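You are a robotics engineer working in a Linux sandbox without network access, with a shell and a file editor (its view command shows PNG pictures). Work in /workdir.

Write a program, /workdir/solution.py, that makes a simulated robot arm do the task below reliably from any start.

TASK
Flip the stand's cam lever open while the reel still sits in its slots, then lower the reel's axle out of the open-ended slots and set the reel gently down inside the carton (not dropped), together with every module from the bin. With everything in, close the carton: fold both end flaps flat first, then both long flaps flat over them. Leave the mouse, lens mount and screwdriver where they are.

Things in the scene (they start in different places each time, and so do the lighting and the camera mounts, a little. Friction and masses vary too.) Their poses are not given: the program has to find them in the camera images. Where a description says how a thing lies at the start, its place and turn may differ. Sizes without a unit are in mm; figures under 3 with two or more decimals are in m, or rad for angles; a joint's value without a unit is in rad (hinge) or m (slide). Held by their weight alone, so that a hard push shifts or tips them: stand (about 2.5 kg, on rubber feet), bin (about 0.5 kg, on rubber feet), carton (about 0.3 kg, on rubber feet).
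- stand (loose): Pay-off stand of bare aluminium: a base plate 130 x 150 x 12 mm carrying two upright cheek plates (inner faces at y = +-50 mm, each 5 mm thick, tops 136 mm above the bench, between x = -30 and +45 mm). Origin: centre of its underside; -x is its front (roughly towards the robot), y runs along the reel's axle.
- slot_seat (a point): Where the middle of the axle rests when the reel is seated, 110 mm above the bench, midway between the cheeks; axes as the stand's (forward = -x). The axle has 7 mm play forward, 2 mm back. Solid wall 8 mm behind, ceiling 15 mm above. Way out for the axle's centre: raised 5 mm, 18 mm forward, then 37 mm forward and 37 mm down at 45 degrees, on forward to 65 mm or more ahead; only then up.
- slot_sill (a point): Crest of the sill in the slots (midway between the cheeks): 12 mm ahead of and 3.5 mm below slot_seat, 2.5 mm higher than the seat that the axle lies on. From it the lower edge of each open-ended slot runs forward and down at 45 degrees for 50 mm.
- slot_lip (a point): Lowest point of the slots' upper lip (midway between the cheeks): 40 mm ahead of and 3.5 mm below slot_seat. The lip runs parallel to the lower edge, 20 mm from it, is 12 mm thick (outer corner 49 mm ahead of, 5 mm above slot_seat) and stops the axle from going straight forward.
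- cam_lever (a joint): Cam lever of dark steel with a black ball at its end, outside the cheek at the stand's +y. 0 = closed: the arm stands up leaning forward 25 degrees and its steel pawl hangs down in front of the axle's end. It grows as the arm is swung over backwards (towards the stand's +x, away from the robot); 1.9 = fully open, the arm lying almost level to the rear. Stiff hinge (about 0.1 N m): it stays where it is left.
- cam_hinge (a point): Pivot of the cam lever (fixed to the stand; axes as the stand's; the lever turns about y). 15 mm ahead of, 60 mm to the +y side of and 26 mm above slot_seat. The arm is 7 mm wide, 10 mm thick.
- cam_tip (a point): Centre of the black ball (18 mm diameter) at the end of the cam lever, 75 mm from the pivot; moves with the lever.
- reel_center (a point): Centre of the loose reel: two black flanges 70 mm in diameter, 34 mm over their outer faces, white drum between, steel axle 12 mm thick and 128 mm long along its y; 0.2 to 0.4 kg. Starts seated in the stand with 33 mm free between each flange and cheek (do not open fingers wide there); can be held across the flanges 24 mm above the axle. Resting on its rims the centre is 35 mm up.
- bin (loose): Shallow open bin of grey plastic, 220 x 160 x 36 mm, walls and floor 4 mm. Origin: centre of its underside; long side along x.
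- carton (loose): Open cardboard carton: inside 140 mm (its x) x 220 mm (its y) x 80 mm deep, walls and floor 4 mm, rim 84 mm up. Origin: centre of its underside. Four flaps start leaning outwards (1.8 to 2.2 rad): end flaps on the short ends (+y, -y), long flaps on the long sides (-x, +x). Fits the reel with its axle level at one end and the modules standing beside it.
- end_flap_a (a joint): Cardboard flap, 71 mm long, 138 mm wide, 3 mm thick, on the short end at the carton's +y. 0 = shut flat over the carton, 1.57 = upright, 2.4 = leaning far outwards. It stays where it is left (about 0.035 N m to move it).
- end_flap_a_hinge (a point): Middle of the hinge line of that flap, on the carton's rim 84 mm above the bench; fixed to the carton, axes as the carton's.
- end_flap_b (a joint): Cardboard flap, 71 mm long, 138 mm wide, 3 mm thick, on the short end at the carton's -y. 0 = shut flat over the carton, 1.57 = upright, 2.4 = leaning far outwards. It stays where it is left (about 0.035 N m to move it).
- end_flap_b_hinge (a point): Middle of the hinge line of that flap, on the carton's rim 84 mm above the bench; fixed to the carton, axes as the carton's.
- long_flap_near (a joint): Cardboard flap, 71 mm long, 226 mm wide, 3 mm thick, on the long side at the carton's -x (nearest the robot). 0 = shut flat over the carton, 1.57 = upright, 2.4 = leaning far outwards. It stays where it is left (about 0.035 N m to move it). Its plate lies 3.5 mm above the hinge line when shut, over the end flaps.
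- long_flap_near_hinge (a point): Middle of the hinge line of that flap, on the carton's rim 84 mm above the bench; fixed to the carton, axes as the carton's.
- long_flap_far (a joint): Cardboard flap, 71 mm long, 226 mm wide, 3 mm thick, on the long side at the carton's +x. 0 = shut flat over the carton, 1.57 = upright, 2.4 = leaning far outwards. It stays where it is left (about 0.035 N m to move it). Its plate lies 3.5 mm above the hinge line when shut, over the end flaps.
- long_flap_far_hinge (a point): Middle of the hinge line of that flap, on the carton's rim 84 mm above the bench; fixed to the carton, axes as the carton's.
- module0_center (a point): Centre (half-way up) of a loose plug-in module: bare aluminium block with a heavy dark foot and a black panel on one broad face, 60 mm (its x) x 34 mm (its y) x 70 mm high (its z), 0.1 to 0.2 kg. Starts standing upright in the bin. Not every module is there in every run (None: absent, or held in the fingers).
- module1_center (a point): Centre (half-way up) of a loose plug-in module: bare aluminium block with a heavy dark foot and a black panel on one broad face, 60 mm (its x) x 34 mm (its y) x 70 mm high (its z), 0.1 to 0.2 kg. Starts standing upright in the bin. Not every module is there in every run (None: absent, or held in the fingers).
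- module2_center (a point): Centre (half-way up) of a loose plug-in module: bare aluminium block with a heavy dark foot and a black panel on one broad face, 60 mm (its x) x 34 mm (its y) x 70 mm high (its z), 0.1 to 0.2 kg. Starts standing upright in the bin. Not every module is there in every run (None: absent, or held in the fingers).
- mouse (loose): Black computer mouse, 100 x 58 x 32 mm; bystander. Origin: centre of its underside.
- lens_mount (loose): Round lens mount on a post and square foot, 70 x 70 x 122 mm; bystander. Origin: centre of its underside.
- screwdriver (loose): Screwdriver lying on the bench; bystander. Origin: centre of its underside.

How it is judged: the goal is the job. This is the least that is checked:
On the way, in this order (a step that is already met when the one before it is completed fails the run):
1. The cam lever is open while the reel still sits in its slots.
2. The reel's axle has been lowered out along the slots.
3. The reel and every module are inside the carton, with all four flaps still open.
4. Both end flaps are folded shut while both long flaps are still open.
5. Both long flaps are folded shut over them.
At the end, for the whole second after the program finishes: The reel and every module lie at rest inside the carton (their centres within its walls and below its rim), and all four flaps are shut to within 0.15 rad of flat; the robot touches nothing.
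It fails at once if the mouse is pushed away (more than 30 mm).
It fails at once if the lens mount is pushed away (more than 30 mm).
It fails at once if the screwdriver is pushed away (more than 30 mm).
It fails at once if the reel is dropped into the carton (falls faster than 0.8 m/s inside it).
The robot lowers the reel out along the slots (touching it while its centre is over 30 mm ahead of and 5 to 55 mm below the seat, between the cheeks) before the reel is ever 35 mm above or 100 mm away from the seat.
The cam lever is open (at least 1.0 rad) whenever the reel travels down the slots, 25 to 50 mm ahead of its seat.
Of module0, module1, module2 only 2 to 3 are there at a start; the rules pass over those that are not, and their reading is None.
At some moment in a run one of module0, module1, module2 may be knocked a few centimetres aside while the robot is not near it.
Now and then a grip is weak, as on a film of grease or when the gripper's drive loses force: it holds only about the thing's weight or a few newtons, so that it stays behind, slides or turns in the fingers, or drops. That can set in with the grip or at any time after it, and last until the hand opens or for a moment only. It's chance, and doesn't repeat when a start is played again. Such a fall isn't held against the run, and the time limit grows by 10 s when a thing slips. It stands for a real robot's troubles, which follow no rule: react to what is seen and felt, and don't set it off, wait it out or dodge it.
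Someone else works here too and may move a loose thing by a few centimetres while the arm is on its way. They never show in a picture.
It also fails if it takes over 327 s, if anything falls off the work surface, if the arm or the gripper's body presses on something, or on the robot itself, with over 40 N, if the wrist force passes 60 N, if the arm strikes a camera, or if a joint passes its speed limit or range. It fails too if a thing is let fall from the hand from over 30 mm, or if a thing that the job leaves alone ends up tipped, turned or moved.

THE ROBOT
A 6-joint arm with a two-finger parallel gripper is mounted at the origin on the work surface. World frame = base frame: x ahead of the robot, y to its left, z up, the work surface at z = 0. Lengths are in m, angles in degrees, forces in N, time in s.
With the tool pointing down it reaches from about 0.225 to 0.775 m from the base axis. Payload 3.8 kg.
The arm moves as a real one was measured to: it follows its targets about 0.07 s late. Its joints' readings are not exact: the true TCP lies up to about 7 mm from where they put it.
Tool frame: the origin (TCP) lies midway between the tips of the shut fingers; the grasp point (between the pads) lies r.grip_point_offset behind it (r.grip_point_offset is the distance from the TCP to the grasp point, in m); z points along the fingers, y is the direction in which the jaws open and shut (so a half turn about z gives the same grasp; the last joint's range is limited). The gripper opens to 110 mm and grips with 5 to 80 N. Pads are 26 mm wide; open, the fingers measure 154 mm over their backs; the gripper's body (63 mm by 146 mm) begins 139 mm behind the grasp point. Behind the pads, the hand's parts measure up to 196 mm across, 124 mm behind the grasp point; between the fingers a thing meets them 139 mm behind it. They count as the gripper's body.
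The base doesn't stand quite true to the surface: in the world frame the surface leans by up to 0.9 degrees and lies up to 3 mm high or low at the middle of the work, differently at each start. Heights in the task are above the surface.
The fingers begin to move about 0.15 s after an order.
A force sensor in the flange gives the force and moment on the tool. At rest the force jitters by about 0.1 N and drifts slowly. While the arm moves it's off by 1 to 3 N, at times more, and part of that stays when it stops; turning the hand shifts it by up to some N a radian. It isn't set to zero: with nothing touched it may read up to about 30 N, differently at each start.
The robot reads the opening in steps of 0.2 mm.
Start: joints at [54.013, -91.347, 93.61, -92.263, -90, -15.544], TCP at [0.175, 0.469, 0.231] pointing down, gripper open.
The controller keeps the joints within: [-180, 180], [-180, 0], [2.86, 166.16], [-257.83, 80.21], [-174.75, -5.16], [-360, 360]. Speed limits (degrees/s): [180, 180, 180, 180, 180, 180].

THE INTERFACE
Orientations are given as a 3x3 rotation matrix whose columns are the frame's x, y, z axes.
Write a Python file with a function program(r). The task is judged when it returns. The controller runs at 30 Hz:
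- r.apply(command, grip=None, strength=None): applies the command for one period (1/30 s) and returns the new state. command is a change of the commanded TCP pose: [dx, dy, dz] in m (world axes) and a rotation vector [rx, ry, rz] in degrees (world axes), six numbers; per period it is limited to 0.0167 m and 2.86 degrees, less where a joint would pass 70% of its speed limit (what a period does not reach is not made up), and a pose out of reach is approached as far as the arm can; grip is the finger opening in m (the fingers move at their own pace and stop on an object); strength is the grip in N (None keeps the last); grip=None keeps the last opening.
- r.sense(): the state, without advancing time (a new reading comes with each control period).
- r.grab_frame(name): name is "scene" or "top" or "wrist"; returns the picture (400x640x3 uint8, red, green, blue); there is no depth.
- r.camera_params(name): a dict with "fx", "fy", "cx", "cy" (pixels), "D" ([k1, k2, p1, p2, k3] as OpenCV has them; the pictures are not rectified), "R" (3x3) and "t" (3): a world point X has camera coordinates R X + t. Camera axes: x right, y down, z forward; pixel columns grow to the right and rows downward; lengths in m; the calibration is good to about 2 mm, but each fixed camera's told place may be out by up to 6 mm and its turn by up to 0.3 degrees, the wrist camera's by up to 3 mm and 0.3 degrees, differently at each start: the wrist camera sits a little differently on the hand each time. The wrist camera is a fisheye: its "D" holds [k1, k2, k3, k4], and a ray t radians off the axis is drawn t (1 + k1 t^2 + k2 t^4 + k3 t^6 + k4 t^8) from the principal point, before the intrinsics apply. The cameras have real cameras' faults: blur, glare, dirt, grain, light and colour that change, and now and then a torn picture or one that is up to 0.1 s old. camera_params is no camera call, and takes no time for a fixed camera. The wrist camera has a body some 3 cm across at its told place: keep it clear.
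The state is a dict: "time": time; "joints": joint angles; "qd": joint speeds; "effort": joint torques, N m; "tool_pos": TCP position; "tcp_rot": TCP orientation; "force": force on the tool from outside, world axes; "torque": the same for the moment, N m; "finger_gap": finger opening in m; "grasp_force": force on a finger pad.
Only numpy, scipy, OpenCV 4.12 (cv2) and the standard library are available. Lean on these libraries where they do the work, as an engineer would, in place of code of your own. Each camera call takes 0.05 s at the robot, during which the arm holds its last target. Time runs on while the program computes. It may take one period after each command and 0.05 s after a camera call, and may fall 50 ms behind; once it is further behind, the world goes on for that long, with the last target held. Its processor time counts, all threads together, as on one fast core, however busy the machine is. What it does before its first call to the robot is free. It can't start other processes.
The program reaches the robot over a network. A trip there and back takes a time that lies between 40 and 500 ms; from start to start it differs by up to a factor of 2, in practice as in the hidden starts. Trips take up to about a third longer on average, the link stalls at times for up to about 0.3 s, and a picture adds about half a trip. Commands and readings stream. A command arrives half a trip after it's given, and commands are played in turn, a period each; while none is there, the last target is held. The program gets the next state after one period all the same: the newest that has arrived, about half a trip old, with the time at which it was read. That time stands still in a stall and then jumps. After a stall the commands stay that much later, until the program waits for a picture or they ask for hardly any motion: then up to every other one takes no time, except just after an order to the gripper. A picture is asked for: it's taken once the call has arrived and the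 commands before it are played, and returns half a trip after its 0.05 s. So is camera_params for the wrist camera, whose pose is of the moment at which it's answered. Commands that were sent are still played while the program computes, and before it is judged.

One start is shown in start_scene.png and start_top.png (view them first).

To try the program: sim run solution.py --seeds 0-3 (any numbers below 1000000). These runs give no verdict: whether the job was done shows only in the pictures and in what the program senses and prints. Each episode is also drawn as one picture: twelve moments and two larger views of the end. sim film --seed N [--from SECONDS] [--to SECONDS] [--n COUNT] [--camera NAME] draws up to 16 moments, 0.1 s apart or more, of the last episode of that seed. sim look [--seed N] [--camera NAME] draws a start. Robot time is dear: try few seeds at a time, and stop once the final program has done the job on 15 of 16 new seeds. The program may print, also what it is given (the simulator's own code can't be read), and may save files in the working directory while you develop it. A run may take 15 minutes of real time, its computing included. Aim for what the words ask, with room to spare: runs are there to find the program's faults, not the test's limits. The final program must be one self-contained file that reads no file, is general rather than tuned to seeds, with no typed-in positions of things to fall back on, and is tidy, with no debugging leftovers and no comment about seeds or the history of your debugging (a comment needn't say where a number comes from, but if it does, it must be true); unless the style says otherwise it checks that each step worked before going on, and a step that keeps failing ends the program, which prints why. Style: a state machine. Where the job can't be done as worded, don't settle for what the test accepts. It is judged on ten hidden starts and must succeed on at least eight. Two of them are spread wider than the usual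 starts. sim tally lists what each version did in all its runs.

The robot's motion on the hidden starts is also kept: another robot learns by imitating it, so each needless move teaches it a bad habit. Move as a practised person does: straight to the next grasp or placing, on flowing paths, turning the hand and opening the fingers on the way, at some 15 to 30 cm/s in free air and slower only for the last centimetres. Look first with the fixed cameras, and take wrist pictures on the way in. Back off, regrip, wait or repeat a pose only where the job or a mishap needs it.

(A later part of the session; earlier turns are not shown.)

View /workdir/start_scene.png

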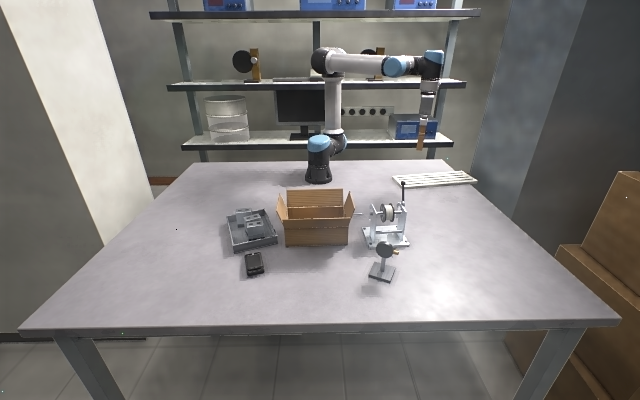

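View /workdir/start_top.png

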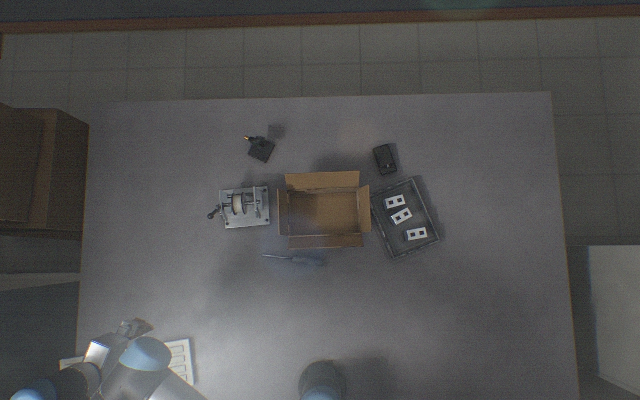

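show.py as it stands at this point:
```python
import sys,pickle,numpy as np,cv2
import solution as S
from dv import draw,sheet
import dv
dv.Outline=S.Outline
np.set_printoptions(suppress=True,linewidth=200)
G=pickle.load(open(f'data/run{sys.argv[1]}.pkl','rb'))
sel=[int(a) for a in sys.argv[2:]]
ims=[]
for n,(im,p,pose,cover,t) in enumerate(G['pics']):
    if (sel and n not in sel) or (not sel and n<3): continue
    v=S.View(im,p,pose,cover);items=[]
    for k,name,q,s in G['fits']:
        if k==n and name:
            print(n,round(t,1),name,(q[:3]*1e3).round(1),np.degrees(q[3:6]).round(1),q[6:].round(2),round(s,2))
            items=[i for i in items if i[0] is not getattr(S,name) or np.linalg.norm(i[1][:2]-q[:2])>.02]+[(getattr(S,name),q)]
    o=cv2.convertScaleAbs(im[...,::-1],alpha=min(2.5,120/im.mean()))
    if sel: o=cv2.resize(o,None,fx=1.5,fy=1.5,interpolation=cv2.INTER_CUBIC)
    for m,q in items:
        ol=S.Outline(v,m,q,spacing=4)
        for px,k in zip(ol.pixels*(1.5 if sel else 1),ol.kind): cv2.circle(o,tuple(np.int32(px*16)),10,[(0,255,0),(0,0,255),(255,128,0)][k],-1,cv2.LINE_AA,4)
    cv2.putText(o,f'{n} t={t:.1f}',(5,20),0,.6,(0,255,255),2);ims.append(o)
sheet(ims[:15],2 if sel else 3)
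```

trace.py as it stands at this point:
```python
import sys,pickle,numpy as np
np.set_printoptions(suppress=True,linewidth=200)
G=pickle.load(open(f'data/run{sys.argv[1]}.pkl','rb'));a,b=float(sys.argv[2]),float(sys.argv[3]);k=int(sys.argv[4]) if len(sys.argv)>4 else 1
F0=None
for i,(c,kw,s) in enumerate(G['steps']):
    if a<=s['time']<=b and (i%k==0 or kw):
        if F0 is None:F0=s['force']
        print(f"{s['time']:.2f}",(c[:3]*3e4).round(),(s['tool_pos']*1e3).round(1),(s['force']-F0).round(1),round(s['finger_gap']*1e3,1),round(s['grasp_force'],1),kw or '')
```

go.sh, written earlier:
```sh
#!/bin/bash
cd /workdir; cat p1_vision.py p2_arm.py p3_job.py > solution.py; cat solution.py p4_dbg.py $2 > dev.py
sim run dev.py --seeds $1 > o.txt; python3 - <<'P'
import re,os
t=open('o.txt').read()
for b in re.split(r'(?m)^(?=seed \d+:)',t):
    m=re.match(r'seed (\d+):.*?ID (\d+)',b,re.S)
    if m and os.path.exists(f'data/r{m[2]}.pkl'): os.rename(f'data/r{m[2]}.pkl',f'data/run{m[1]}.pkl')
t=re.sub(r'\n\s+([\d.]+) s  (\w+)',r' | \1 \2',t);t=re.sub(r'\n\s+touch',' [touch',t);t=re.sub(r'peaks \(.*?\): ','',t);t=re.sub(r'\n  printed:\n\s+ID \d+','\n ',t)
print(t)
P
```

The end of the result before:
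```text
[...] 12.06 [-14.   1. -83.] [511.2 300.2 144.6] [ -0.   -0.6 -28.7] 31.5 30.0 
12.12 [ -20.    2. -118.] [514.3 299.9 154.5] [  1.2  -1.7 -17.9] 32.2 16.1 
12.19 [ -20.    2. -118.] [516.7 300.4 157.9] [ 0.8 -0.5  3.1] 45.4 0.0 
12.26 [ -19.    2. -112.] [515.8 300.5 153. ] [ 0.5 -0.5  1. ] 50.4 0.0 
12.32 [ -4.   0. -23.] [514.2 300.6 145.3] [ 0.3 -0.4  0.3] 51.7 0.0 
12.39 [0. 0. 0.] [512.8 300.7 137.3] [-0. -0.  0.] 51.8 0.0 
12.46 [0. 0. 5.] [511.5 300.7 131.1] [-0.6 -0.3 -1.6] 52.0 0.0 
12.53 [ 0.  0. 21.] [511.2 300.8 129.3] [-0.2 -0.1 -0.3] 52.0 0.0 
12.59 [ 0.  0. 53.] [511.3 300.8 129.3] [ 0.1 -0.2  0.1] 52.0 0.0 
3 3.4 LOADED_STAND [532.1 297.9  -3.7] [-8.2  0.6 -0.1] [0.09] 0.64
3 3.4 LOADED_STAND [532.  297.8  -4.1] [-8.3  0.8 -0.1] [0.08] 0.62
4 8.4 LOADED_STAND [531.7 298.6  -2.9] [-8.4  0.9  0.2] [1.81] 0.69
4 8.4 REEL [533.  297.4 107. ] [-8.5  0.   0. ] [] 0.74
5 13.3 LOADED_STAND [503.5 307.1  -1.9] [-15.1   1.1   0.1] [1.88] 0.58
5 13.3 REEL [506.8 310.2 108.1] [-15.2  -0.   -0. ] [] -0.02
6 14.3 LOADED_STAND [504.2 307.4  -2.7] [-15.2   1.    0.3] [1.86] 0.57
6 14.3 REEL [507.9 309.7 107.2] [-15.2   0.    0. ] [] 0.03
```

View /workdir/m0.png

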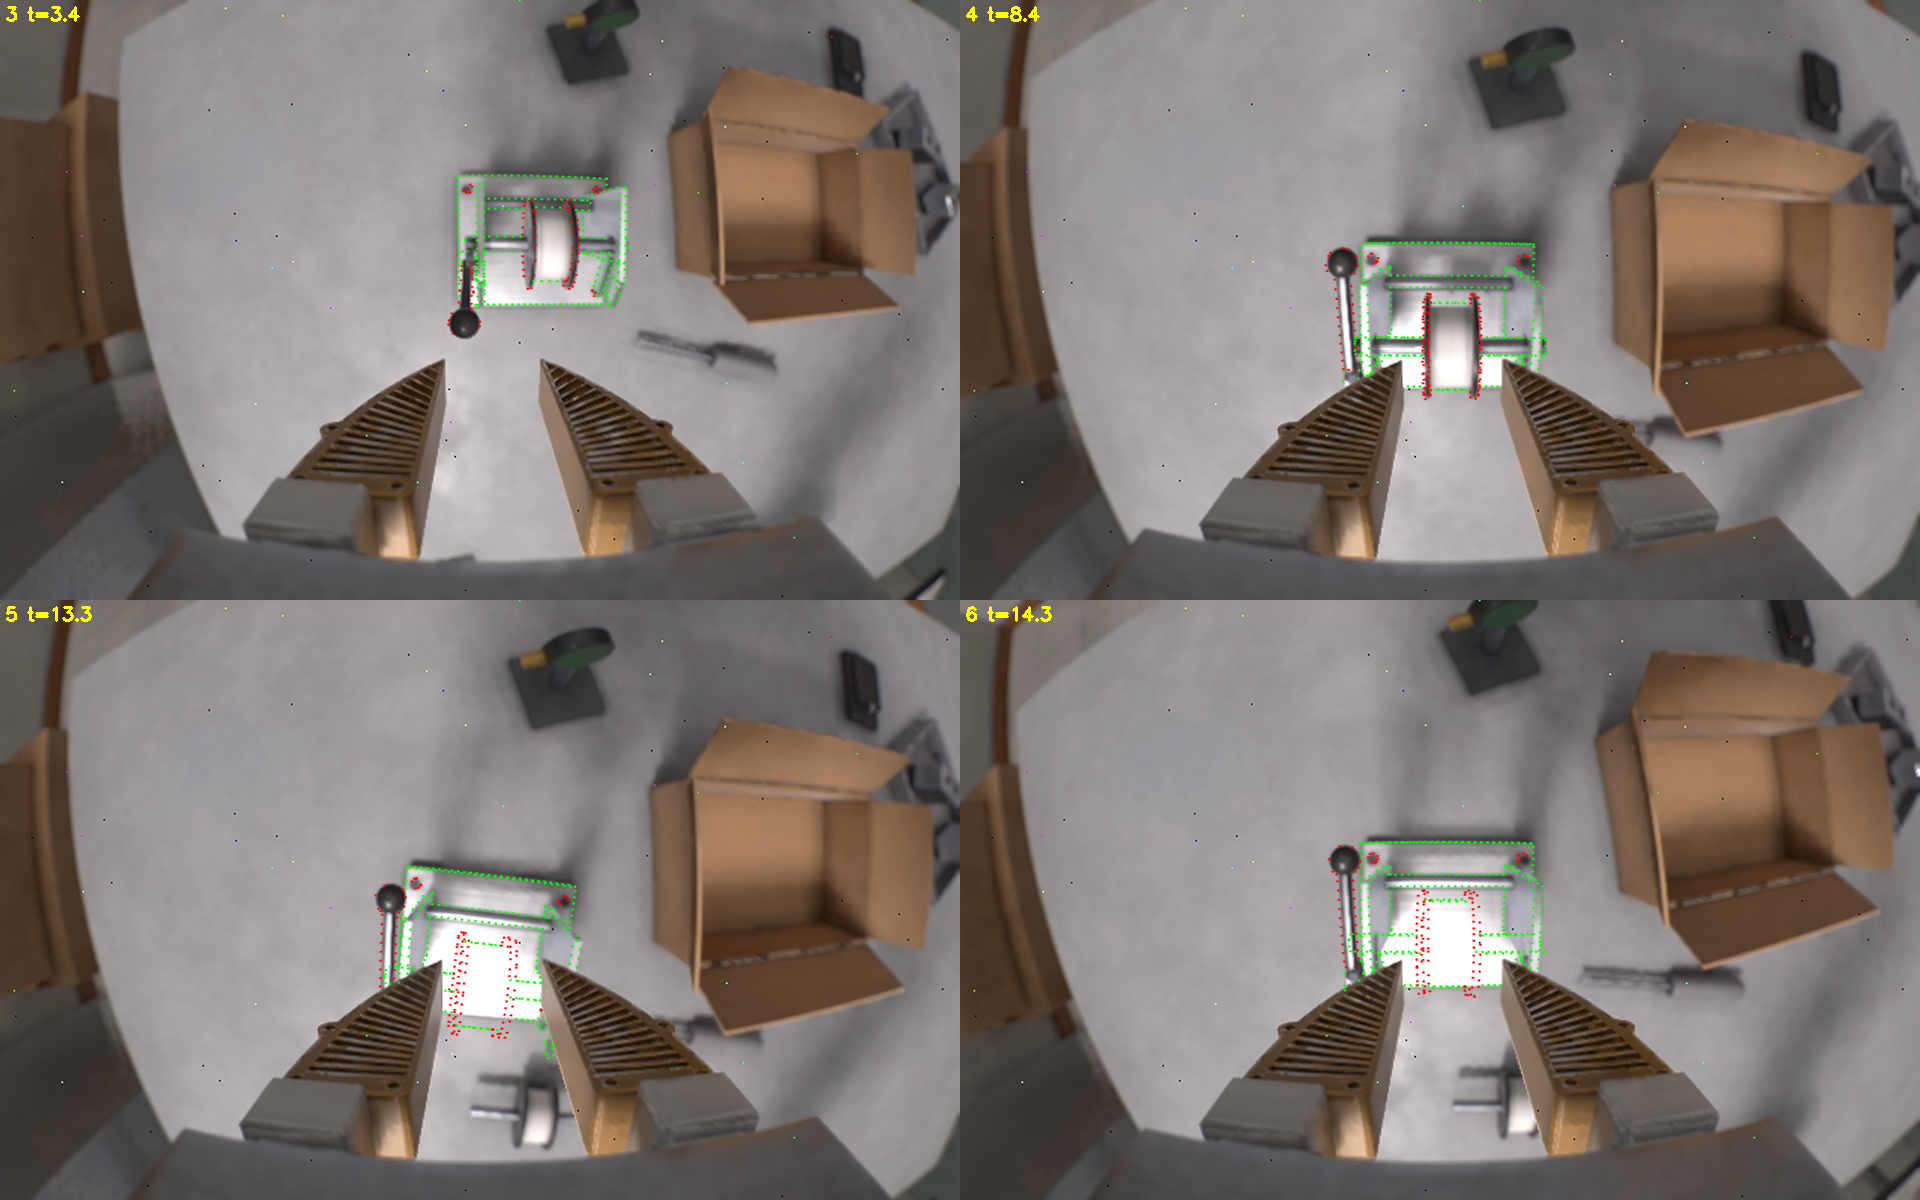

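```bash
cd /workdir; ./go.sh 0-3
```

```text
seed 0: ran (51.89 s, 2.61 s of it while the program computed)
  {'wrist_N': 35.64, 'joint_speed': 0.27}; upsets: ['module0 knocked at 46.3 s']
  | 0.0 survey | 0.0 open_lever | 8.3 take_reel | 13.1 stow [touch True dz -3.2 F 15.5 | 18.2 take_module | 23.2 stow [touch True dz 6.5 F 12.2 | 28.6 take_module | 33.4 stow [touch True dz 3.2 F 13.0 | 38.3 take_module | 42.9 stow
              trouble moving without a collision (stow: 39 N at the wrist) | 47.0 stow
              trouble moving without a collision (stow: 21 N at the wrist) | 47.3 stow
              trouble moving without a collision (stow: 28 N at the wrist) | 50.2 stow
              trouble moving without a collision (stow: 20 N at the wrist)
    Stopped: failed 4 times at moving without a collision (stow: 20 N at the wrist)
seed 1: ran (62.77 s, 3.57 s of it while the program computed)
  {'wrist_N': 11.0, 'joint_speed': 0.24}; upsets: ['module1 knocked at 41.6 s']
  | 0.0 survey | 0.0 open_lever | 10.0 take_reel | 14.8 stow [touch True dz 5.8 F 4.0 | 19.5 take_module | 24.6 stow [touch True dz -2.1 F 12.3 | 30.1 take_module | 35.0 stow [touch True dz -3.1 F 12.8 | 40.4 take_module | 45.1 stow [touch True dz -1.7 F 12.9 | 50.3 check_contents
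    seen 4 of 4 | 51.9 close_end_flaps [touch True dz -1.0 F 7.8 [touch True dz -2.0 F 9.1 | 55.4 close_long_flaps [touch True dz -1.2 F 7.9 [touch True dz -1.8 F 9.3 | 59.8 finish
    Done: the carton is packed and closed.
seed 2: ran (50.8 s, 2.94 s of it while the program computed)
  {'wrist_N': 16.05, 'joint_speed': 0.24}; upsets: ['carton was moved 19 mm at 16.1 s']
  | 0.0 survey | 0.0 open_lever | 7.8 take_reel | 12.5 stow [touch True dz -7.2 F 18.4 | 18.4 take_module | 23.4 stow [touch True dz -6.5 F 14.9 | 28.8 take_module | 33.2 stow [touch True dz -6.1 F 15.0 | 38.5 check_contents
    seen 2 of 3 | 40.2 close_end_flaps [touch True dz -1.9 F 13.6 [touch True dz -1.6 F 13.5 | 43.5 close_long_flaps [touch True dz -2.3 F 16.0 [touch True dz -3.4 F 16.2 | 48.0 finish
    Done: the carton is packed and closed.
seed 3: ran (55.48 s, 3.19 s of it while the program computed)
  {'wrist_N': 21.65, 'joint_speed': 0.49}; upsets: ['carton was moved 25 mm at 18.1 s', 'module2 knocked at 32.2 s']
  | 0.0 survey | 0.0 open_lever | 10.9 take_reel | 15.7 stow [touch True dz -4.1 F 19.6 | 21.9 take_module | 26.7 stow [touch True dz -3.8 F 12.8 | 32.0 take_module | 36.6 stow [touch True dz -6.2 F 13.0 | 42.2 check_contents
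    seen 3 of 3 | 43.9 close_end_flaps [touch True dz -1.7 F 15.4 [touch True dz -3.0 F 19.2 | 47.3 close_long_flaps [touch True dz -4.9 F 18.2 [touch True dz -5.6 F 21.7 | 52.4 finish
    Done: the carton is packed and closed.
seed 0 drawn, picture: /workdir/pics/film_50_0.png
seed 1 drawn, picture: /workdir/pics/film_50_1.png
seed 2 drawn, picture: /workdir/pics/film_50_2.png
seed 3 drawn, picture: /workdir/pics/film_50_3.png
4 run
```

```bash
cd /workdir; python3 show.py 2; cp m0.png m1.png; python3 show.py 0; python3 trace.py 0 46 47.2 2;  python3 trace.py 0 26.8 28.4 2;python3 trace.py 1 18 19.4 2
```

View /workdir/m0.png

View /workdir/m1.png

```text
3 4.0 LOADED_STAND [545.8 289.9  -3.4] [-10.    0.1   0.4] [0.08] 0.59
3 4.0 LOADED_STAND [545.5 289.8  -4.4] [-9.9  0.2  0.3] [0.08] 0.57
4 8.9 LOADED_STAND [544.3 290.5  -4.6] [-10.    0.6   0.5] [1.82] 0.67
4 8.9 REEL [545.4 288.8 105.3] [-10.   0.   0.] [] 0.64
5 15.2 CARTON [ 494.1 -116.    -6.1] [ 5.3 -0.3  0.4] [2.1  1.95 2.03 1.9 ] 0.66
6 20.9 BIN [ 435.4 -381.4  -10.5] [-15.8  -0.1   0. ] [] 0.58
6 20.9 MODULE [ 499.2 -401.4   27.8] [63.9  0.  -0. ] [] 0.74
6 20.9 MODULE [ 415.  -387.8   27.9] [53.8 -0.   0.2] [] 0.66
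7 25.7 CARTON [ 511.1 -124.1   -6.8] [ 5.4 -0.3  0.5] [2.09 1.98 2.03 1.91] 0.68
7 25.7 REEL [508.3 -37.6  30.1] [-70.4  -0.   -0.2] [] 0.18
8 30.9 BIN [ 434.9 -381.3  -10.9] [-15.9   0.    0.1] [] 0.61
8 30.9 MODULE [ 498.1 -401.5   27.5] [64.7 -0.   0.2] [] 0.66
9 35.5 CARTON [ 511.3 -123.6   -7.3] [ 5.5 -0.4  0.7] [2.1  1.98 2.04 1.91] 0.64
9 35.5 REEL [513.3 -50.8  29.6] [-58.5   0.    0. ] [] 0.28
9 35.5 MODULE [ 552.6 -166.6   29.2] [95.3 -0.   0.3] [] 0.65
10 40.0 CARTON [ 511.1 -124.7   -6.6] [ 5.4 -0.4  0.7] [2.11 1.96 2.04 1.91] 0.63
10 40.0 CARTON [ 511.  -124.8   -6.6] [ 5.4 -0.4  0.6] [2.11 1.96 2.04 1.91] 0.63
10 40.0 REEL [488.7 -61.9  29.7] [-49.    0.    0.3] [] 0.31
10 40.0 MODULE [ 552.5 -166.9   29.5] [95.3 -0.   0.3] [] 0.9
10 40.0 MODULE [ 503.2 -171.5   29.8] [95.  -0.   0.1] [] 0.76
11 44.8 CARTON [ 511.1 -124.6   -7. ] [ 5.4 -0.1  0.6] [0.02 0.02 2.06 1.9 ] 0.57
11 44.8 CARTON [ 511.3 -125.    -6.1] [ 5.3 -0.3  0.5] [0.05 1.95 2.05 1.9 ] 0.66
12 49.1 CARTON [ 509.3 -124.4   -8.3] [ 5.6 -0.   0.5] [-0.04  1.99 -0.01 -0.37] 0.69
12 49.1 CARTON [ 509.8 -124.5   -6.7] [5.4 0.2 0.6] [-0.01  1.97  0.02  1.9 ] 0.72
3 4.4 LOADED_STAND [570.8 249.    1. ] [-11.7   0.3   0.5] [0.07] 0.58
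3 4.4 LOADED_STAND [570.5 249.1  -0.7] [-11.7   0.4   0.5] [0.06] 0.58
4 9.4 LOADED_STAND [570.  249.4   1. ] [-11.8   0.5   0.7] [1.8] 0.68
4 9.4 REEL [570.7 247.2 110.8] [-11.8   0.    0. ] [] 0.7
5 15.3 CARTON [592.7 -32.8  -2.3] [4.5 0.4 0.1] [2.2  1.91 2.06 1.86] 0.63
6 20.9 BIN [ 507.5 -374.8    8.7] [-20.2   0.1  -0.1] [] 0.48
6 20.9 MODULE [ 444.1 -357.6   47. ] [73.2  0.   0.1] [] 0.65
6 20.9 MODULE [ 496.7 -362.4   47.2] [57.8 -0.   0.1] [] 0.45
6 20.9 MODULE [ 560.7 -373.4   47.1] [74.7  0.  -0.2] [] 0.6
7 25.9 CARTON [592.7 -31.7  -1.7] [4.6 0.3 0.2] [2.17 1.94 2.08 1.85] 0.63
7 25.9 REEL [587.1  21.3  37.7] [-48.7   0.   -2.1] [] 0.53
8 30.9 BIN [ 503.2 -372.6    4. ] [-20.1  -0.2  -0. ] [] 0.56
8 30.9 MODULE [ 497.5 -363.4   42.4] [57.6  0.   0.1] [] 0.66
8 30.9 MODULE [ 560.9 -373.3   42.2] [74.2  0.  -0. ] [] 0.45
9 35.9 CARTON [591.3 -31.7  -3. ] [4.6 0.4 0.3] [2.2  1.94 2.08 1.87] 0.63
9 35.9 REEL [587.4  23.9  35. ] [-50.5   0.   -1.6] [] 0.56
9 35.9 MODULE [637.9 -77.   46. ] [94.  0.  0.] [] 0.67
10 40.6 BIN [ 499.9 -370.1   -3.3] [-20.   -0.2   0.1] [] 0.61
10 40.6 MODULE [ 560.3 -373.3   35. ] [73.6  0.   0.1] [] 0.71
11 45.4 CARTON [591.  -32.3  -2.2] [4.5 0.7 0.4] [2.2  1.91 2.07 1.87] 0.64
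11 45.4 REEL [588.9  24.8  35.1] [-51.1   0.   -0.5] [] 0.54
11 45.4 MODULE [636.7 -77.1  45.5] [94.2  0.   0. ] [] 0.93
11 45.4 MODULE [592.8 -80.6  43.8] [94.   0.   0.1] [] 0.69
12 48.4 CARTON [589.8 -32.8  -1.2] [4.4 0.9 0.4] [2.21 1.9  2.06 1.86] 0.63
12 48.4 REEL [589.   25.   35.3] [-51.    0.   -0.2] [] 0.55
12 48.4 MODULE [636.6 -76.7  45.2] [93.8  0.   0. ] [] 0.93
12 48.4 MODULE [603.9 -79.7  44.7] [94.5  0.   0.1] [] 0.13
46.03 [  -4.   -8. -151.] [551.7 -85.2 213.8] [0. 0. 0.] 58.9 20.0 
46.10 [  -4.   -8. -224.] [551.8 -85.4 212.7] [-0.3  0.2  1.3] 58.9 20.0 
46.16 [  -2.   -4. -257.] [551.8 -85.6 209.3] [0.2 0.7 2. ] 58.9 20.0 
46.23 [  -0.   -1. -259.] [551.7 -86.2 199.2] [0.1 0.6 2.7] 58.9 20.0 
46.30 [   0.    0. -248.] [551.4 -86.7 185. ] [ 0.3 -0.1  0.6] 58.9 20.0 
46.37 [   0.    0. -216.] [551.1 -86.9 168.2] [-0.3  0.8 -0.5] 58.7 20.0 
46.43 [   0.    0. -170.] [550.9 -87.  150.9] [ 0.7  1.5 -1.1] 58.7 20.0 
46.50 [   0.    0. -135.] [550.7 -87.  134.3] [ 0.1  1.1 -1.7] 58.7 20.0 
46.57 [   0.    0. -121.] [550.6 -86.9 119.8] [ 0.5  1.2 -0.6] 58.7 20.0 
46.63 [   0.    0. -120.] [551.5 -87.4 109.1] [-0.9  2.4 38.9] 58.9 20.2 
46.70 [ 1. -0. 27.] [552.9 -87.5 101.6] [-1.6  4.3 38. ] 59.0 20.0 
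46.77 [  3.  -2. 117.] [553.  -87.4  93.6] [-1.7  4.8 38.3] 59.0 20.1 
46.83 [  3.  -2. 120.] [552.7 -87.2  87.8] [-1.5  4.3 34.5] 59.0 20.2 
46.90 [  3.  -2. 119.] [552.1 -87.1  88.4] [1.4 1.7 4.6] 59.0 20.0 
46.97 [ 1. -0. 29.] [550.8 -87.   92.7] [-0.3  1.3 -2.1] 59.0 20.2 
47.03 [0. 0. 0.] [551.1 -87.1 100.4] [ 0.   0.7 -0.6] 59.0 20.2 
47.10 [0. 0. 0.] [551.5 -87.3 107.7] [0.1 1.  2.1] 59.0 20.2 
47.17 [ -2.  -1. -84.] [551.8 -87.4 111.1] [0.2 0.7 1.2] 59.0 20.2 
26.86 [   0.    0. -152.] [640.8 -78.1 143.1] [0. 0. 0.] 58.1 20.0 
26.92 [   0.    0. -126.] [640.7 -78.1 129.1] [ 1.2  0.3 -0.9] 58.1 20.0 
26.92 [   0.    0. -120.] [640.7 -78.1 129.1] [ 1.2  0.3 -0.9] 58.1 20.0 
26.92 [   0.    0. -119.] [640.7 -78.1 129.1] [ 1.2  0.3 -0.9] 58.1 20.0 
26.92 [   0.    0. -110.] [640.7 -78.1 129.1] [ 1.2  0.3 -0.9] 58.1 20.0 
27.19 [  0.   0. -92.] [640.5 -78.1  99.8] [ 1.1 -0.1  0.6] 58.1 20.0 {'strength': 6}
27.26 [  0.   0. -74.] [641.  -78.2  98.6] [1.9 0.  2.9] 58.1 20.0 
27.32 [  0.   0. -62.] [641.1 -78.2  92.1] [1.8 0.5 0.7] 58.1 20.0 
27.39 [  0.   0. -54.] [640.8 -78.1  83.9] [ 1.1  0.1 -0.1] 58.1 20.0 
27.46 [  0.   0. -41.] [640.7 -78.1  76.1] [ 0.9 -0.1  0.4] 58.1 20.0 
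27.52 [  0.   0. -25.] [640.7 -78.1  69. ] [1.5 0.2 0.2] 59.4 6.0 
27.59 [  0.   0. -14.] [640.6 -78.   63.2] [1.  0.5 0.3] 59.4 6.0 
27.66 [  0.   0. -10.] [640.6 -78.1  58.4] [1.2 0.2 0.2] 59.4 6.0 
27.73 [  0.   0. -10.] [640.7 -78.1  54.5] [-0.8  0.1 10. ] 59.4 6.0 
27.79 [-0.  0. 27.] [641.2 -78.2  52. ] [-0.7  1.6 12.5] 59.4 6.0 
27.86 [-1.  0. 98.] [641.4 -78.1  49.8] [ 0.3  1.4 12.3] 59.6 6.0 
27.93 [-0.  0. 11.] [641.5 -78.1  48.5] [ 0.4  1.4 12.4] 59.6 6.0 
27.99 [0. 0. 0.] [641.5 -78.1  47.6] [ 0.3  1.6 12.5] 59.6 6.0 {'grip': 0.06614, 'strength': None}
28.06 [0. 0. 0.] [641.5 -78.1  47. ] [ 0.8  1.6 12.7] 59.6 6.0 
28.12 [0. 0. 0.] [641.4 -78.1  47. ] [2.8 1.3 6. ] 59.6 6.0 
28.19 [0. 0. 0.] [640.5 -78.   49.6] [ 0.5 -0.3 -0.9] 59.6 6.0 
28.26 [0. 0. 0.] [640.8 -78.1  53.6] [0.8 0.  1.2] 59.6 6.0 
28.32 [0. 0. 0.] [640.8 -78.2  54.7] [ 1.3 -0.2  0.4] 59.6 6.0 
28.38 [0. 0. 0.] [640.7 -78.1  54.6] [ 1.3 -0.2  0.3] 60.1 0.9 
18.01 [   0.    0. -225.] [638.   18.7 175.8] [0. 0. 0.] 32.0 30.0 
18.07 [   0.    0. -180.] [637.7  18.4 158.5] [0.7 0.8 0.7] 32.0 30.0 
18.14 [   0.    0. -140.] [637.6  18.3 141.3] [ 0.6  0.  -0.5] 32.0 30.0 
18.21 [   0.    0. -122.] [637.4  18.3 125.6] [ 0.4  0.3 -1.1] 32.0 30.0 
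18.27 [   0.    0. -120.] [637.3  18.3 112.5] [ 0.8  0.5 -0.9] 32.0 30.0 
18.34 [   0.    0. -117.] [637.3  18.4 102.1] [ 0.7  0.5 -0.4] 32.0 30.0 
18.41 [   0.    0. -105.] [637.4  18.4  93.5] [ 0.8 -0.4 -0.3] 32.0 30.0 
18.44 [  0.   0. -96.] [637.5  18.3  89.5] [0.  0.3 0.5] 32.0 30.0 {'strength': 8}
18.48 [  0.   0. -86.] [637.5  18.4  85.6] [ 0.1 -0.1  0.4] 32.0 30.0 
18.54 [  0.   0. -69.] [637.5  18.3  77.8] [-0.1 -0.1  0.3] 32.0 30.0 
18.61 [  0.   0. -59.] [637.5  18.3  70.5] [ 0.4  0.5 -0.4] 33.5 8.0 
18.68 [  0.   0. -51.] [637.4  18.3  64.3] [ 0.6 -0.5 -0.6] 33.5 8.0 
18.74 [  0.   0. -36.] [637.4  18.3  59.2] [ 0.1 -0.3 -0.3] 33.5 8.0 
18.81 [  0.   0. -20.] [637.5  18.3  55.2] [ 0.6 -0.   1. ] 33.3 8.0 
18.88 [0. 0. 0.] [637.7  18.2  51.9] [ 0.8 -0.8  3.6] 33.1 8.0 
18.94 [-0. -0. 79.] [637.8  18.2  49.2] [ 1.  -1.   3.2] 33.3 8.0 
19.01 [-0. -0. 25.] [637.8  18.2  47.5] [ 0.9 -0.9  3.3] 33.3 8.0 
19.07 [0. 0. 0.] [637.6  18.2  47. ] [ 1.2 -1.   1.3] 33.3 8.0 {'grip': 0.04004, 'strength': None}
19.14 [0. 0. 0.] [637.4  18.3  49.6] [ 0.3 -0.8  0.2] 33.3 8.0 
19.21 [0. 0. 0.] [637.7  18.2  52.9] [ 0.4 -0.2  1.9] 33.1 8.0 
19.27 [0. 0. 0.] [637.8  18.2  53.7] [ 0.7 -0.3  0.8] 33.1 8.0 
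19.34 [0. 0. 0.] [637.7  18.2  53.7] [ 0.7 -0.2  1.2] 33.7 3.3
```

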